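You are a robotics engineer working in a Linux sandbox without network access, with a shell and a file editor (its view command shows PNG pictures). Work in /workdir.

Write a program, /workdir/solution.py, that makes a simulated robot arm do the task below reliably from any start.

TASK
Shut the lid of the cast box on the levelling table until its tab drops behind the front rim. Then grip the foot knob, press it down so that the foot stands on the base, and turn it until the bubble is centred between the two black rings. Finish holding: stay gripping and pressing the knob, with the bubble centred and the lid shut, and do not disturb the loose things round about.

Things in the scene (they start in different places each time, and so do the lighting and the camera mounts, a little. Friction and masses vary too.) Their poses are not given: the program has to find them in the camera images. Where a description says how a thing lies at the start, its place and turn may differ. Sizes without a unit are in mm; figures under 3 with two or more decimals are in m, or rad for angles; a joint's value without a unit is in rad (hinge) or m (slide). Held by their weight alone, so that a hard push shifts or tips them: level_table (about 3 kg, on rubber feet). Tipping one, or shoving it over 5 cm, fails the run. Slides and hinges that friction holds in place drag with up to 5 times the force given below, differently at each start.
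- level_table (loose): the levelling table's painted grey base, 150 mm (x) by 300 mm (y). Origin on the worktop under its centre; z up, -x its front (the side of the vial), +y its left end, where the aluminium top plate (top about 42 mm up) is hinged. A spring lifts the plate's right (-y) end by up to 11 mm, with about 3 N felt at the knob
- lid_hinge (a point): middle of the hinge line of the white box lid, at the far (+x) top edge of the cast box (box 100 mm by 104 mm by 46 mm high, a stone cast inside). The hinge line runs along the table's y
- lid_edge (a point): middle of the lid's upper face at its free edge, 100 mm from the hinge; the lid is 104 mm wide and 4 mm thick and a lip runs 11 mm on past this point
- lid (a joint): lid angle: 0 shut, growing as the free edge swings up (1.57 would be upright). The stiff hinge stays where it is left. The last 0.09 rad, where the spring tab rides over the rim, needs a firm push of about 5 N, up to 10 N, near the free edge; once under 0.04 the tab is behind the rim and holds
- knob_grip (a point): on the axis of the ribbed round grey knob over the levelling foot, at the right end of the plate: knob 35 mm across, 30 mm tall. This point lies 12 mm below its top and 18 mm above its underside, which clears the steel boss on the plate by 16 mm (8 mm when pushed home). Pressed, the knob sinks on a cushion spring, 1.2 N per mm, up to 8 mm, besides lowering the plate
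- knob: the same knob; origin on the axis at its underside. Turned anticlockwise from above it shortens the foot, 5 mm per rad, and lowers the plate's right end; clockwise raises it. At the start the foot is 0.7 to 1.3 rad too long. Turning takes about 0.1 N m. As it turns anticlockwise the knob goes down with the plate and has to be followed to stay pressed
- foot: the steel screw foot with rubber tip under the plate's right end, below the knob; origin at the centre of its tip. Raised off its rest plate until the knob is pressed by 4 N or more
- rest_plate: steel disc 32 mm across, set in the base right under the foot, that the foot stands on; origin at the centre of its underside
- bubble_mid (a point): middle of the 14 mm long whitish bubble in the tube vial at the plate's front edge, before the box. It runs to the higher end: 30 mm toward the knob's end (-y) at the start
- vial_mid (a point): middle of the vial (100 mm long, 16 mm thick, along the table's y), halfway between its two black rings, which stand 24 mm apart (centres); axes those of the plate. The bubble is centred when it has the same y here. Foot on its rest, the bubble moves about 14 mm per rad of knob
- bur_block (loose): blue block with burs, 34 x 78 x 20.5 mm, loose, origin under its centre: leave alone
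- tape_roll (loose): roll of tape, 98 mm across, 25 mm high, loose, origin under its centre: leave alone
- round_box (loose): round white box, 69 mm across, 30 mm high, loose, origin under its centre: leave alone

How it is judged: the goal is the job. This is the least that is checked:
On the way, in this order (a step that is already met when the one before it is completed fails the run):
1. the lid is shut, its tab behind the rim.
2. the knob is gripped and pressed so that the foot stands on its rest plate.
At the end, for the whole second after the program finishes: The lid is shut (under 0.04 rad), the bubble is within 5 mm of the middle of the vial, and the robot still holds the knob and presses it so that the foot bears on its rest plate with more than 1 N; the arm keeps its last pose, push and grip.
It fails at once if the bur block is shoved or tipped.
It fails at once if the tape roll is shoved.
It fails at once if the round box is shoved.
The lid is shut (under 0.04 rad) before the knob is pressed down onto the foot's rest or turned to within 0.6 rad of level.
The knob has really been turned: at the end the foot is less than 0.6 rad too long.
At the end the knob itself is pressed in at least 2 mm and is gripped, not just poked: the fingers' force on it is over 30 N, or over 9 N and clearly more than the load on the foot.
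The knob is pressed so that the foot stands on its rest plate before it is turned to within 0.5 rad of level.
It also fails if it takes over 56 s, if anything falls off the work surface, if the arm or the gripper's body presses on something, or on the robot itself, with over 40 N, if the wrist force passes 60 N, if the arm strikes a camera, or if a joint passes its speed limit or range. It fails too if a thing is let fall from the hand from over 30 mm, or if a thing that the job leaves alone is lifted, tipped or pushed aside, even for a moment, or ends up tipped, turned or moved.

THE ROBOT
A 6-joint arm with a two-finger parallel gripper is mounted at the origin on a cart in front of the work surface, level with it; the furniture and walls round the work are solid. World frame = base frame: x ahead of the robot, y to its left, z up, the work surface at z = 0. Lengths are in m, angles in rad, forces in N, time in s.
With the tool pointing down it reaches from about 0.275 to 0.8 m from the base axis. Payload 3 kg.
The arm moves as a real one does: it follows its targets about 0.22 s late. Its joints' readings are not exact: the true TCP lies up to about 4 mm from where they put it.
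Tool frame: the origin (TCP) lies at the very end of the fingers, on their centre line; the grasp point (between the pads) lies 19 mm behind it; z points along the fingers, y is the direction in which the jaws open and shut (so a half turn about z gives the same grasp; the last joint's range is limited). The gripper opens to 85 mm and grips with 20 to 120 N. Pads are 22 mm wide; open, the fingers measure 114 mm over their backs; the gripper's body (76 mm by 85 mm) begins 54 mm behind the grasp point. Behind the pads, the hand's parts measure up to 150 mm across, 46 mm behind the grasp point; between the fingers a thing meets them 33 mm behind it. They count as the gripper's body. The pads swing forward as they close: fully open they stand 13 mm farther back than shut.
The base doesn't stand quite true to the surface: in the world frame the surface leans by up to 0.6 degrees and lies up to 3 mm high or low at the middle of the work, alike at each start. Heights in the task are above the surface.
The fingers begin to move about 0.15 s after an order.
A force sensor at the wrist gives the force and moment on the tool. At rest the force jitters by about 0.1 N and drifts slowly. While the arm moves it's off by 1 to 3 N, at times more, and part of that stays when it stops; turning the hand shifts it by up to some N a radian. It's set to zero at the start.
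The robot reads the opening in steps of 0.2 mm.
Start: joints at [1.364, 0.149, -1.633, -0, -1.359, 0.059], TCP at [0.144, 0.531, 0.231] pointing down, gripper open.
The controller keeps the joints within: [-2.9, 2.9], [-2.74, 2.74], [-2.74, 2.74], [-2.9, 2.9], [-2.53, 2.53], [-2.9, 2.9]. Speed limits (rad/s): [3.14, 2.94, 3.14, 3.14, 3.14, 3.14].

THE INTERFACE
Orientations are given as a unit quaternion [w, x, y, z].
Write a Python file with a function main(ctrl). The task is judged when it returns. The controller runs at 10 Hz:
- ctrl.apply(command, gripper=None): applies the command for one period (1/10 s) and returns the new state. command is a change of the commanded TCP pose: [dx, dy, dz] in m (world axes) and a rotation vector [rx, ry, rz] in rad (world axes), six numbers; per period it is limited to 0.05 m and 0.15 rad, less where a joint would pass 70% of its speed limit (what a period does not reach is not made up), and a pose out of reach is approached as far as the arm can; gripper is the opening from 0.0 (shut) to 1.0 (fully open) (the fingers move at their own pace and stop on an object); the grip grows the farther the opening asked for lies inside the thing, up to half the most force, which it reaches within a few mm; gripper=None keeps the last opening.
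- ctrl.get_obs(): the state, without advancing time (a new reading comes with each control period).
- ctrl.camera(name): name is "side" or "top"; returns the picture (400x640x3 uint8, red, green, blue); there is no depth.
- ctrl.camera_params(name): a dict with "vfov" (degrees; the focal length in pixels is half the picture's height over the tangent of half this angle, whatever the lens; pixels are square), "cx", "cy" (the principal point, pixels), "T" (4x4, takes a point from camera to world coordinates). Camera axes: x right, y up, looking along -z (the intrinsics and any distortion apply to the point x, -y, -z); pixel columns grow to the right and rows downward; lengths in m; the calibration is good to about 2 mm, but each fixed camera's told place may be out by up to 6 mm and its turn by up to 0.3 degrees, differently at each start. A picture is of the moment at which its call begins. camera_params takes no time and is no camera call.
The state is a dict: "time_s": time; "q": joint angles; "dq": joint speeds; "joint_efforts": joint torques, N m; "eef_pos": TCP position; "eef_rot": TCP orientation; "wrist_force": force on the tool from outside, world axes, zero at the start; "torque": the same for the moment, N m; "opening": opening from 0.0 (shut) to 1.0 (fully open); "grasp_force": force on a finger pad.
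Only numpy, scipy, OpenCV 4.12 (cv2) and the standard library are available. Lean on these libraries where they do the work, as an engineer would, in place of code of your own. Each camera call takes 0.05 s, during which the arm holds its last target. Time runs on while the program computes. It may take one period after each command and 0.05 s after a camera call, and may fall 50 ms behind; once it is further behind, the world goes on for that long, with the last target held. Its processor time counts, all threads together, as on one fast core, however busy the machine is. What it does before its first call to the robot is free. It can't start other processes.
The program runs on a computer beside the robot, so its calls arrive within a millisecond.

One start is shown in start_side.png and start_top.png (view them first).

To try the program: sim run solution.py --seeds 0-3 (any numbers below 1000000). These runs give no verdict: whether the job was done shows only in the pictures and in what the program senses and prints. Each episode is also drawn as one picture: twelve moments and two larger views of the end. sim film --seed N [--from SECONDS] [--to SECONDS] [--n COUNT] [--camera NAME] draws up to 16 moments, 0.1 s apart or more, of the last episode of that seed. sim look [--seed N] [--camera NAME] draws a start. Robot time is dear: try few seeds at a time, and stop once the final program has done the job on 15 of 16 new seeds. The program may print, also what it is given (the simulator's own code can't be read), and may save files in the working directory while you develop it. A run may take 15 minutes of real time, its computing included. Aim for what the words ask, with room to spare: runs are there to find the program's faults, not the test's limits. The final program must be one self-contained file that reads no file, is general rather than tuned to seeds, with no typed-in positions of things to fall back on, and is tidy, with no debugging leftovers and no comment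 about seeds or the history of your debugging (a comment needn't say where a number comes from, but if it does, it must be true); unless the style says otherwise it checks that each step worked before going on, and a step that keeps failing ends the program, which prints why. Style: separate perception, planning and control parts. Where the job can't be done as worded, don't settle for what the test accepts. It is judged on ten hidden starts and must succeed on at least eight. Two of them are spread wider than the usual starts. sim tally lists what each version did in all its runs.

View /workdir/start_side.png

View /workdir/start_top.png

```bash
cd /workdir; ls -la; sim --help; nproc; python3 -V
```

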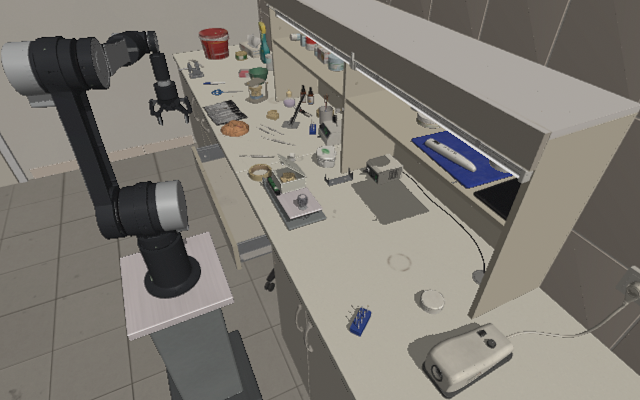

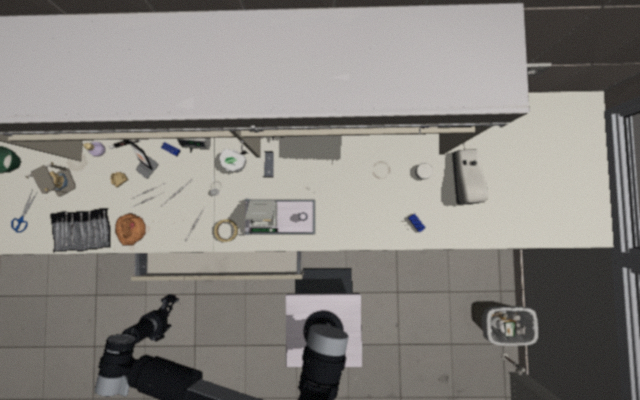

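```text
total 700
drwxr-xr-x  3 agent agent   4096 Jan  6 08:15 .
drwxr-xr-x 23 root  root    4096 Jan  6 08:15 ..
drwxr-xr-x  2 agent agent   4096 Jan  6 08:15 pics
-rw-r--r--  1 agent agent 313704 Jan  1  1970 start_side.png
-rw-r--r--  1 agent agent 385261 Jan  1  1970 start_top.png
usage: sim [-h] {run,look,film,tally} ...

positional arguments:
  {run,look,film,tally}

options:
  -h, --help            show this help message and exit
4
Python 3.13.15
```

```bash
cd /workdir; for c in run look film tally; do sim $c --help; done; python3 -c "
import cv2
a=cv2.imread('start_side.png');b=cv2.imread('start_top.png');print(a.shape,b.shape)
A=cv2.resize(a[150:240,240:340],None,fx=9,fy=9,interpolation=cv2.INTER_CUBIC)
B=cv2.resize(b[170:260,225:325],None,fx=9,fy=9,interpolation=cv2.INTER_CUBIC)
cv2.imwrite('z.png',cv2.hconcat([A,B]))"; pip list 2>/dev/null
```

View /workdir/z.png

```text
usage: sim run [-h] [--seeds SEEDS] [--film] program

positional arguments:
  program

options:
  -h, --help     show this help message and exit
  --seeds SEEDS
  --film
usage: sim look [-h] [--seed SEED] [--camera CAMERA]

options:
  -h, --help       show this help message and exit
  --seed SEED
  --camera CAMERA
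usage: sim film [-h] [--seed SEED] [--from START] [--to STOP] [--n N]
                [--camera CAMERA]

options:
  -h, --help       show this help message and exit
  --seed SEED
  --from START
  --to STOP
  --n N
  --camera CAMERA
usage: sim tally [-h] [program]

positional arguments:
  program

options:
  -h, --help  show this help message and exit
(400, 640, 3) (400, 640, 3)
```

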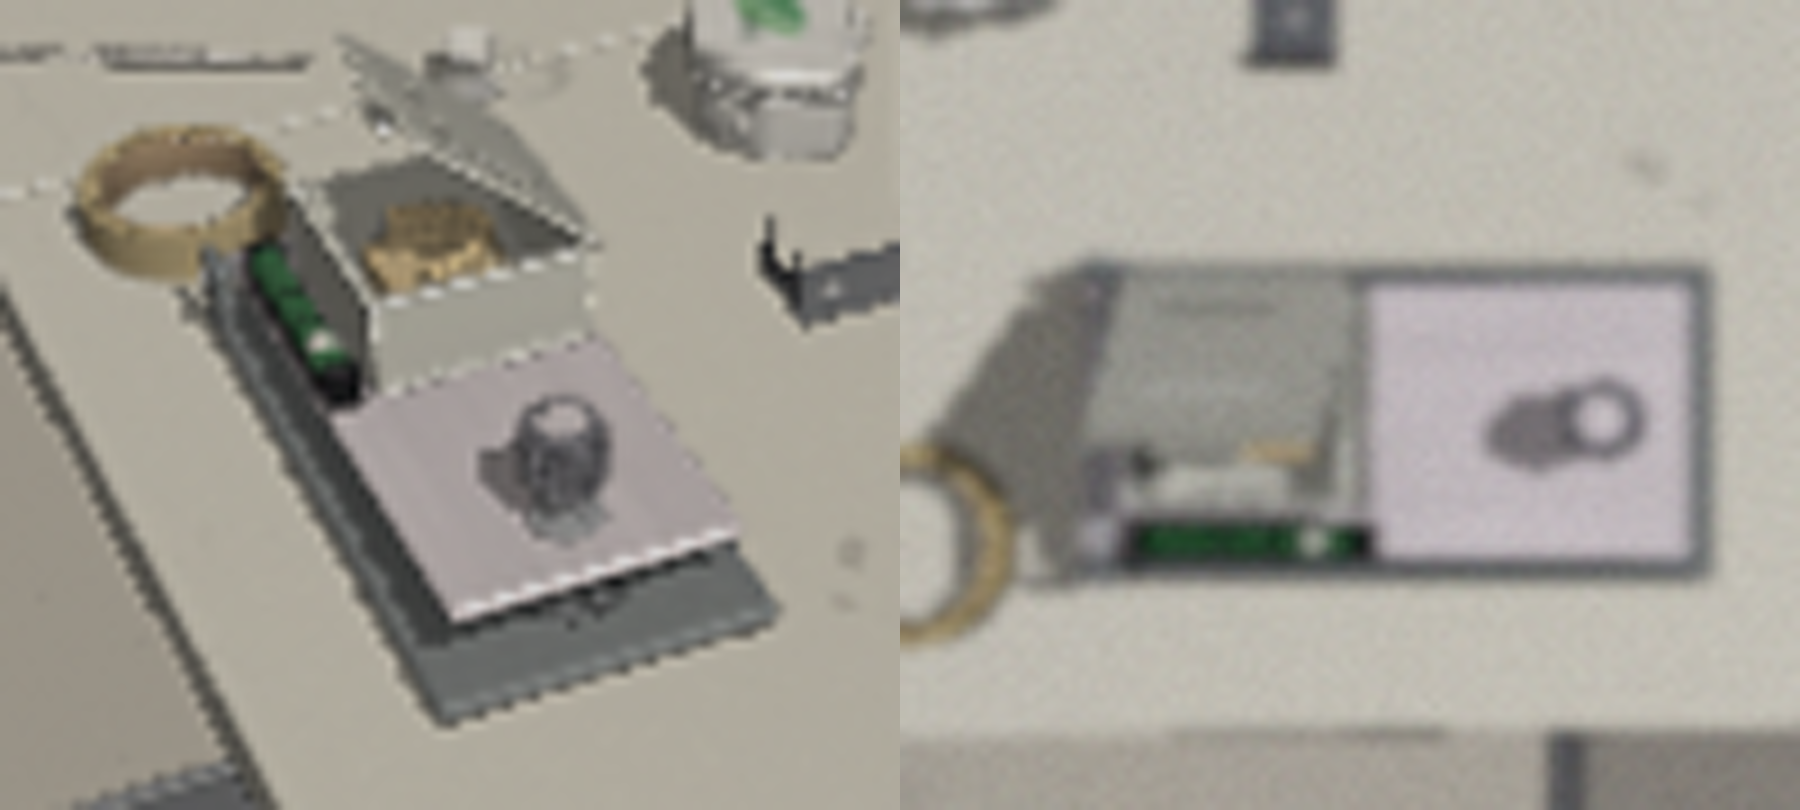

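```bash
cd /workdir; mkdir -p data; cat > cap.py <<'E'
import numpy as np, pickle, glob, time
def main(ctrl):
    d={}
    for c in ('side','top'):
        d[c]=[ctrl.camera(c) for _ in range(4)]
        d[c+'_p']=ctrl.camera_params(c)
    d['obs']=ctrl.get_obs()
    print(d['side_p'],d['top_p'],d['obs'])
    n='data/cap_%d.pkl'%time.time_ns()
    pickle.dump(d,open(n,'wb')); print(n)
E
time sim run cap.py --seeds 0-7; ls data pics
```

```text
seed 0: ran (1.7 s)
  peaks (forces smoothed over 0.04 s; joint_speed as a share of its limit): {'wrist_N': 0.03, 'joint_speed': 0.0}
  printed:
    {'vfov': 54.84207171142235, 'cx': 320.7358946905857, 'cy': 201.27419284464494, 'T': array([[ 0.88116028,  0.31094863, -0.35618467,  0.06932549],
           [-0.47211798,  0.53766924, -0.69858171, -0.92405793],
           [-0.02571348,  0.78372364,  0.62057721,  0.93820836],
           [ 0.        ,  0.        ,  0.        ,  1.        ]])} {'vfov': 62.232109222325164, 'cx': 317.31764671847316, 'cy': 201.31565796346007, 'T': array([[ 0.00268059,  0.99842772, -0.05599024,  0.48078355],
           [-0.99996757,  0.00225107, -0.00773309,  0.00804447],
           [-0.00759489,  0.05600915,  0.99840137,  1.43817733],
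           [ 0.        ,  0.        ,  0.        ,  1.        ]])} {'time_s': 0.4, 'q': array([ 1.36391502e+00,  1.49601416e-01, -1.63354627e+00,  5.64690198e-05,
           -1.35952440e+00,  5.89237062e-02]), 'dq': array([ 0.00059219, -0.00186826,  0.0015849 ,  0.00014881, -0.0009407 ,
            0.00037384]), 'joint_efforts': array([-4.78810910e-02, -2.56431947e+01,  2.00737902e+01, -7.28006394e-01,
           -1.78215398e-02, -1.91088408e-02]), 'eef_pos': array([0.14437945, 0.53044651, 0.23075265]), 'eef_rot': array([ 3.31479165e-04,  7.94574470e-01,  6.07166467e-01, -4.26824452e-04]), 'wrist_force': array([0.03983229, 0.05193337, 0.02674036]), 'torque': array([0.00233659, 0.00013361, 0.00166884]), 'grasp_force': 0.0, 'opening': 0.9997189695550351}
    data/cap_1799223443815556910.pkl
seed 1: ran (1.7 s)
  peaks (forces smoothed over 0.04 s; joint_speed as a share of its limit): {'wrist_N': 0.03, 'joint_speed': 0.0}
  printed:
    {'vfov': 54.84207171142235, 'cx': 320.7358946905857, 'cy': 201.27419284464494, 'T': array([[ 0.88876308,  0.30595756, -0.34130654,  0.08696616],
           [-0.45813471,  0.56924835, -0.68269239, -0.91927699],
           [-0.01458671,  0.76311617,  0.6460967 ,  0.96141099],
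           [ 0.        ,  0.        ,  0.        ,  1.        ]])} {'vfov': 62.232109222325164, 'cx': 317.31764671847316, 'cy': 201.31565796346007, 'T': array([[-0.01930734,  0.99931995, -0.03141425,  0.48054838],
           [-0.99980862, -0.01939689, -0.0025482 , -0.00260498],
           [-0.0031558 ,  0.03135904,  0.9995032 ,  1.43359728],
           [ 0.        ,  0.        ,  0.        ,  1.        ]])} {'time_s': 0.4, 'q': array([ 1.36392022e+00,  1.49607615e-01, -1.63351794e+00,  7.28586770e-05,
           -1.35950255e+00,  5.89028453e-02]), 'dq': array([ 2.39872019e-04, -1.70481975e-04,  6.27790691e-05, -1.29592164e-04,
           -2.61536846e-03, -1.27107404e-03]), 'joint_efforts': array([-2.32167927e-02, -2.56630795e+01,  2.01050675e+01, -6.79820924e-01,
           -2.69940119e-03,  1.20777256e-02]), 'eef_pos': array([0.1443755 , 0.53046642, 0.23076239]), 'eef_rot': array([ 3.11048168e-04,  7.94567615e-01,  6.07175457e-01, -4.15399550e-04]), 'wrist_force': array([ 0.1099914 ,  0.01189266, -0.05150839]), 'torque': array([ 0.00162606,  0.00342476, -0.01292733]), 'grasp_force': 0.0, 'opening': 0.9997189695550351}
    data/cap_1799223444039986391.pkl
seed 2: ran (1.7 s)
  peaks (forces smoothed over 0.04 s; joint_speed as a share of its limit): {'wrist_N': 0.03, 'joint_speed': 0.0}
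  printed:
    {'vfov': 54.84207171142235, 'cx': 320.7358946905857, 'cy': 201.27419284464494, 'T': array([[ 0.88967389,  0.29464939, -0.34880095,  0.0920328 ],
           [-0.45611977,  0.53862269, -0.70840691, -0.92428477],
           [-0.02085956,  0.78934615,  0.61359395,  0.95643964],
           [ 0.        ,  0.        ,  0.        ,  1.        ]])} {'vfov': 62.232109222325164, 'cx': 317.31764671847316, 'cy': 201.31565796346007, 'T': array([[-0.02944769,  0.99812755, -0.05361174,  0.46689287],
           [-0.99947441, -0.03012994, -0.01196211, -0.0103915 ],
           [-0.01355503,  0.0532313 ,  0.9984902 ,  1.46243118],
           [ 0.        ,  0.        ,  0.        ,  1.        ]])} {'time_s': 0.4, 'q': array([ 1.36388526e+00,  1.49611225e-01, -1.63353654e+00,  7.86233100e-05,
           -1.35948103e+00,  5.89118322e-02]), 'dq': array([ 4.07246899e-04, -9.38333840e-04,  1.37832062e-03, -1.57880585e-04,
            8.39850433e-04,  8.87780073e-05]), 'joint_efforts': array([-7.54518237e-02, -2.56370062e+01,  2.00907176e+01, -6.74157608e-01,
            3.02634481e-03,  1.40008762e-02]), 'eef_pos': array([0.14439202, 0.53046047, 0.23075095]), 'eef_rot': array([ 3.09134793e-04,  7.94581323e-01,  6.07157518e-01, -4.17505801e-04]), 'wrist_force': array([ 0.09217711, -0.05958216,  0.01997881]), 'torque': array([0.00405849, 0.0036067 , 0.00675164]), 'grasp_force': 0.0, 'opening': 0.9997189695550351}
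    data/cap_1799223444587504282.pkl
seed 3: ran (1.7 s)
  peaks (forces smoothed over 0.04 s; joint_speed as a share of its limit): {'wrist_N': 0.03, 'joint_speed': 0.0}
  printed:
    {'vfov': 54.84207171142235, 'cx': 320.7358946905857, 'cy': 201.27419284464494, 'T': array([[ 0.89575932,  0.2646752 , -0.35715862,  0.06897715],
           [-0.44416455,  0.56586382, -0.69463371, -0.92671167],
           [ 0.01825083,  0.78086182,  0.62443713,  0.95317195],
           [ 0.        ,  0.        ,  0.        ,  1.        ]])} {'vfov': 62.232109222325164, 'cx': 317.31764671847316, 'cy': 201.31565796346007, 'T': array([[-0.01253823,  0.99914925, -0.03928819,  0.48213035],
           [-0.99984838, -0.01300246, -0.01158274, -0.01077128],
           [-0.01208373,  0.039137  ,  0.99916079,  1.45730608],
           [ 0.        ,  0.        ,  0.        ,  1.        ]])} {'time_s': 0.4, 'q': array([ 1.36389071e+00,  1.49616294e-01, -1.63356294e+00,  5.24914957e-05,
           -1.35949714e+00,  5.89104177e-02]), 'dq': array([ 8.84829066e-04, -6.00737766e-05, -9.53496499e-04,  1.24768146e-03,
           -9.23331473e-04, -1.04269699e-03]), 'joint_efforts': array([-9.65567363e-02, -2.55863505e+01,  2.00849847e+01, -6.79444221e-01,
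           -1.81675021e-02, -4.59078166e-02]), 'eef_pos': array([0.14439374, 0.53044359, 0.23073646]), 'eef_rot': array([ 3.34344734e-04,  7.94577564e-01,  6.07162417e-01, -4.27186210e-04]), 'wrist_force': array([-0.0183468 , -0.0742757 , -0.01077437]), 'torque': array([-0.00110954, -0.00309048, -0.00550277]), 'grasp_force': 0.0, 'opening': 0.9997189695550351}
    data/cap_1799223444273314317.pkl
seed 4: ran (1.7 s)
  peaks (forces smoothed over 0.04 s; joint_speed as a share of its limit): {'wrist_N': 0.03, 'joint_speed': 0.0}
  printed:
    {'vfov': 54.84207171142235, 'cx': 320.7358946905857, 'cy': 201.27419284464494, 'T': array([[ 0.88868652,  0.28135682, -0.36204228,  0.07598475],
           [-0.45841233,  0.56193086, -0.68854328, -0.91801187],
           [ 0.00971638,  0.77786377,  0.62835782,  0.96201222],
           [ 0.        ,  0.        ,  0.        ,  1.        ]])} {'vfov': 62.232109222325164, 'cx': 317.31764671847316, 'cy': 201.31565796346007, 'T': array([[-3.29309261e-02,  9.97766941e-01, -5.81092621e-02,
             4.82729873e-01],
           [-9.99454560e-01, -3.30192178e-02, -5.59630003e-04,
            -4.36726610e-03],
           [-2.47710270e-03,  5.80591378e-02,  9.98310072e-01,
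             1.43017338e+00],
           [ 0.00000000e+00,  0.00000000e+00,  0.00000000e+00,
             1.00000000e+00]])} {'time_s': 0.4, 'q': array([ 1.36389286e+00,  1.49595672e-01, -1.63354465e+00,  7.91553817e-05,
           -1.35949431e+00,  5.89125042e-02]), 'dq': array([ 0.00073225,  0.00111378,  0.00147675, -0.00126773, -0.00169959,
            0.00057093]), 'joint_efforts': array([-7.26302893e-02, -2.56432195e+01,  2.00944967e+01, -6.95961578e-01,
            3.19151411e-03, -4.55101774e-03]), 'eef_pos': array([0.14438641, 0.53045488, 0.23075547]), 'eef_rot': array([ 3.10841913e-04,  7.94579252e-01,  6.07160225e-01, -4.19881498e-04]), 'wrist_force': array([ 0.01966606, -0.03293145,  0.02976204]), 'torque': array([-0.00051701, -0.00422953,  0.01889149]), 'grasp_force': 0.0, 'opening': 0.9997189695550351}
    data/cap_1799223457163982108.pkl
seed 5: ran (1.7 s)
  peaks (forces smoothed over 0.04 s; joint_speed as a share of its limit): {'wrist_N': 0.03, 'joint_speed': 0.0}
  printed:
    {'vfov': 54.84207171142235, 'cx': 320.7358946905857, 'cy': 201.27419284464494, 'T': array([[ 0.90038926,  0.28508374, -0.32867377,  0.09788632],
           [-0.43449229,  0.54973725, -0.71344615, -0.92934224],
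           [-0.02270768,  0.78518546,  0.6188442 ,  0.94717174],
           [ 0.        ,  0.        ,  0.        ,  1.        ]])} {'vfov': 62.232109222325164, 'cx': 317.31764671847316, 'cy': 201.31565796346007, 'T': array([[-0.01988063,  0.99773756, -0.06422243,  0.45722456],
           [-0.99978118, -0.02025724, -0.00521822, -0.00445548],
           [-0.00650738,  0.06410464,  0.99792197,  1.46024626],
           [ 0.        ,  0.        ,  0.        ,  1.        ]])} {'time_s': 0.4, 'q': array([ 1.36389819e+00,  1.49639875e-01, -1.63353867e+00,  9.46361788e-05,
           -1.35951646e+00,  5.88901672e-02]), 'dq': array([ 0.00149967, -0.00076563, -0.00091222, -0.00052169, -0.00030302,
           -0.00129821]), 'joint_efforts': array([ -0.08892647, -25.64258896,  20.09704924,  -0.74069401,
            -0.05244983,   0.02771548]), 'eef_pos': array([0.14437743, 0.5304498 , 0.2307334 ]), 'eef_rot': array([ 3.24815844e-04,  7.94571831e-01,  6.07169910e-01, -4.47690659e-04]), 'wrist_force': array([ 0.05504389,  0.00332066, -0.02415059]), 'torque': array([0.00262472, 0.00837074, 0.01047105]), 'grasp_force': 0.0, 'opening': 0.9997189695550351}
    data/cap_1799223457179389679.pkl
seed 6: ran (1.7 s)
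  peaks (forces smoothed over 0.04 s; joint_speed as a share of its limit): {'wrist_N': 0.03, 'joint_speed': 0.0}
  printed:
    {'vfov': 54.84207171142235, 'cx': 320.7358946905857, 'cy': 201.27419284464494, 'T': array([[ 8.94542784e-01,  2.78722143e-01, -3.49438371e-01,
             7.22342092e-02],
           [-4.46981504e-01,  5.56295858e-01, -7.00530124e-01,
            -9.29338097e-01],
           [-8.62138803e-04,  7.82846655e-01,  6.22214088e-01,
             9.62373716e-01],
           [ 0.00000000e+00,  0.00000000e+00,  0.00000000e+00,
             1.00000000e+00]])} {'vfov': 62.232109222325164, 'cx': 317.31764671847316, 'cy': 201.31565796346007, 'T': array([[ 0.02387298,  0.99840786, -0.05110597,  0.46500663],
           [-0.999638  ,  0.02320546, -0.01361535, -0.02318643],
           [-0.01240774,  0.0514125 ,  0.99860042,  1.4609548 ],
           [ 0.        ,  0.        ,  0.        ,  1.        ]])} {'time_s': 0.4, 'q': array([ 1.36389475e+00,  1.49629222e-01, -1.63354721e+00,  1.07863477e-04,
           -1.35948508e+00,  5.89169506e-02]), 'dq': array([ 6.81114698e-04, -9.65732643e-04, -1.23822493e-05,  1.02152870e-03,
           -1.67089074e-03,  9.92821828e-05]), 'joint_efforts': array([-1.05693206e-01, -2.56247921e+01,  2.01162568e+01, -6.93442263e-01,
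           -5.70185237e-03, -5.06524657e-02]), 'eef_pos': array([0.14437662, 0.53045679, 0.23073438]), 'eef_rot': array([ 3.08989994e-04,  7.94581856e-01,  6.07156805e-01, -4.39223824e-04]), 'wrist_force': array([ 0.10121845,  0.02714097, -0.00344881]), 'torque': array([0.01181583, 0.00141466, 0.0043863 ]), 'grasp_force': 0.0, 'opening': 0.9997189695550351}
    data/cap_1799223457231055576.pkl
seed 7: ran (1.7 s)
  peaks (forces smoothed over 0.04 s; joint_speed as a share of its limit): {'wrist_N': 0.03, 'joint_speed': 0.0}
  printed:
    {'vfov': 54.84207171142235, 'cx': 320.7358946905857, 'cy': 201.27419284464494, 'T': array([[ 0.90001006,  0.25683037, -0.3521648 ,  0.07111053],
           [-0.43573072,  0.55050984, -0.71209385, -0.94302078],
           [ 0.01098286,  0.79434066,  0.60737328,  0.93228878],
           [ 0.        ,  0.        ,  0.        ,  1.        ]])} {'vfov': 62.232109222325164, 'cx': 317.31764671847316, 'cy': 201.31565796346007, 'T': array([[-0.01575368,  0.9991687 , -0.03759962,  0.48186021],
           [-0.99971953, -0.01507503,  0.01826508,  0.00635005],
           [ 0.01768308,  0.03787682,  0.99912595,  1.43039631],
           [ 0.        ,  0.        ,  0.        ,  1.        ]])} {'time_s': 0.4, 'q': array([ 1.36389003e+00,  1.49617611e-01, -1.63354025e+00,  6.77981646e-05,
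           -1.35950113e+00,  5.89036962e-02]), 'dq': array([-0.00060019,  0.00350813,  0.00297552, -0.00060148, -0.00297795,
            0.00134316]), 'joint_efforts': array([ -0.10173328, -25.68519038,  20.15145213,  -0.67008518,
            -0.04048057,  -0.04852024]), 'eef_pos': array([0.1443911 , 0.53045244, 0.23074616]), 'eef_rot': array([ 3.22997767e-04,  7.94576708e-01,  6.07163545e-01, -4.25485431e-04]), 'wrist_force': array([ 0.07307064, -0.041571  , -0.09566564]), 'torque': array([-0.00784001,  0.00991417, -0.00677586]), 'grasp_force': 0.0, 'opening': 0.9997189695550351}
    data/cap_1799223458386082692.pkl
8 run
data:
cap_1799223443815556910.pkl
cap_1799223444039986391.pkl
cap_1799223444273314317.pkl
cap_1799223444587504282.pkl
cap_1799223457163982108.pkl
cap_1799223457179389679.pkl
cap_1799223457231055576.pkl
cap_1799223458386082692.pkl

pics:

real	0m26.428s
user	0m0.020s
sys	0m0.010s
```

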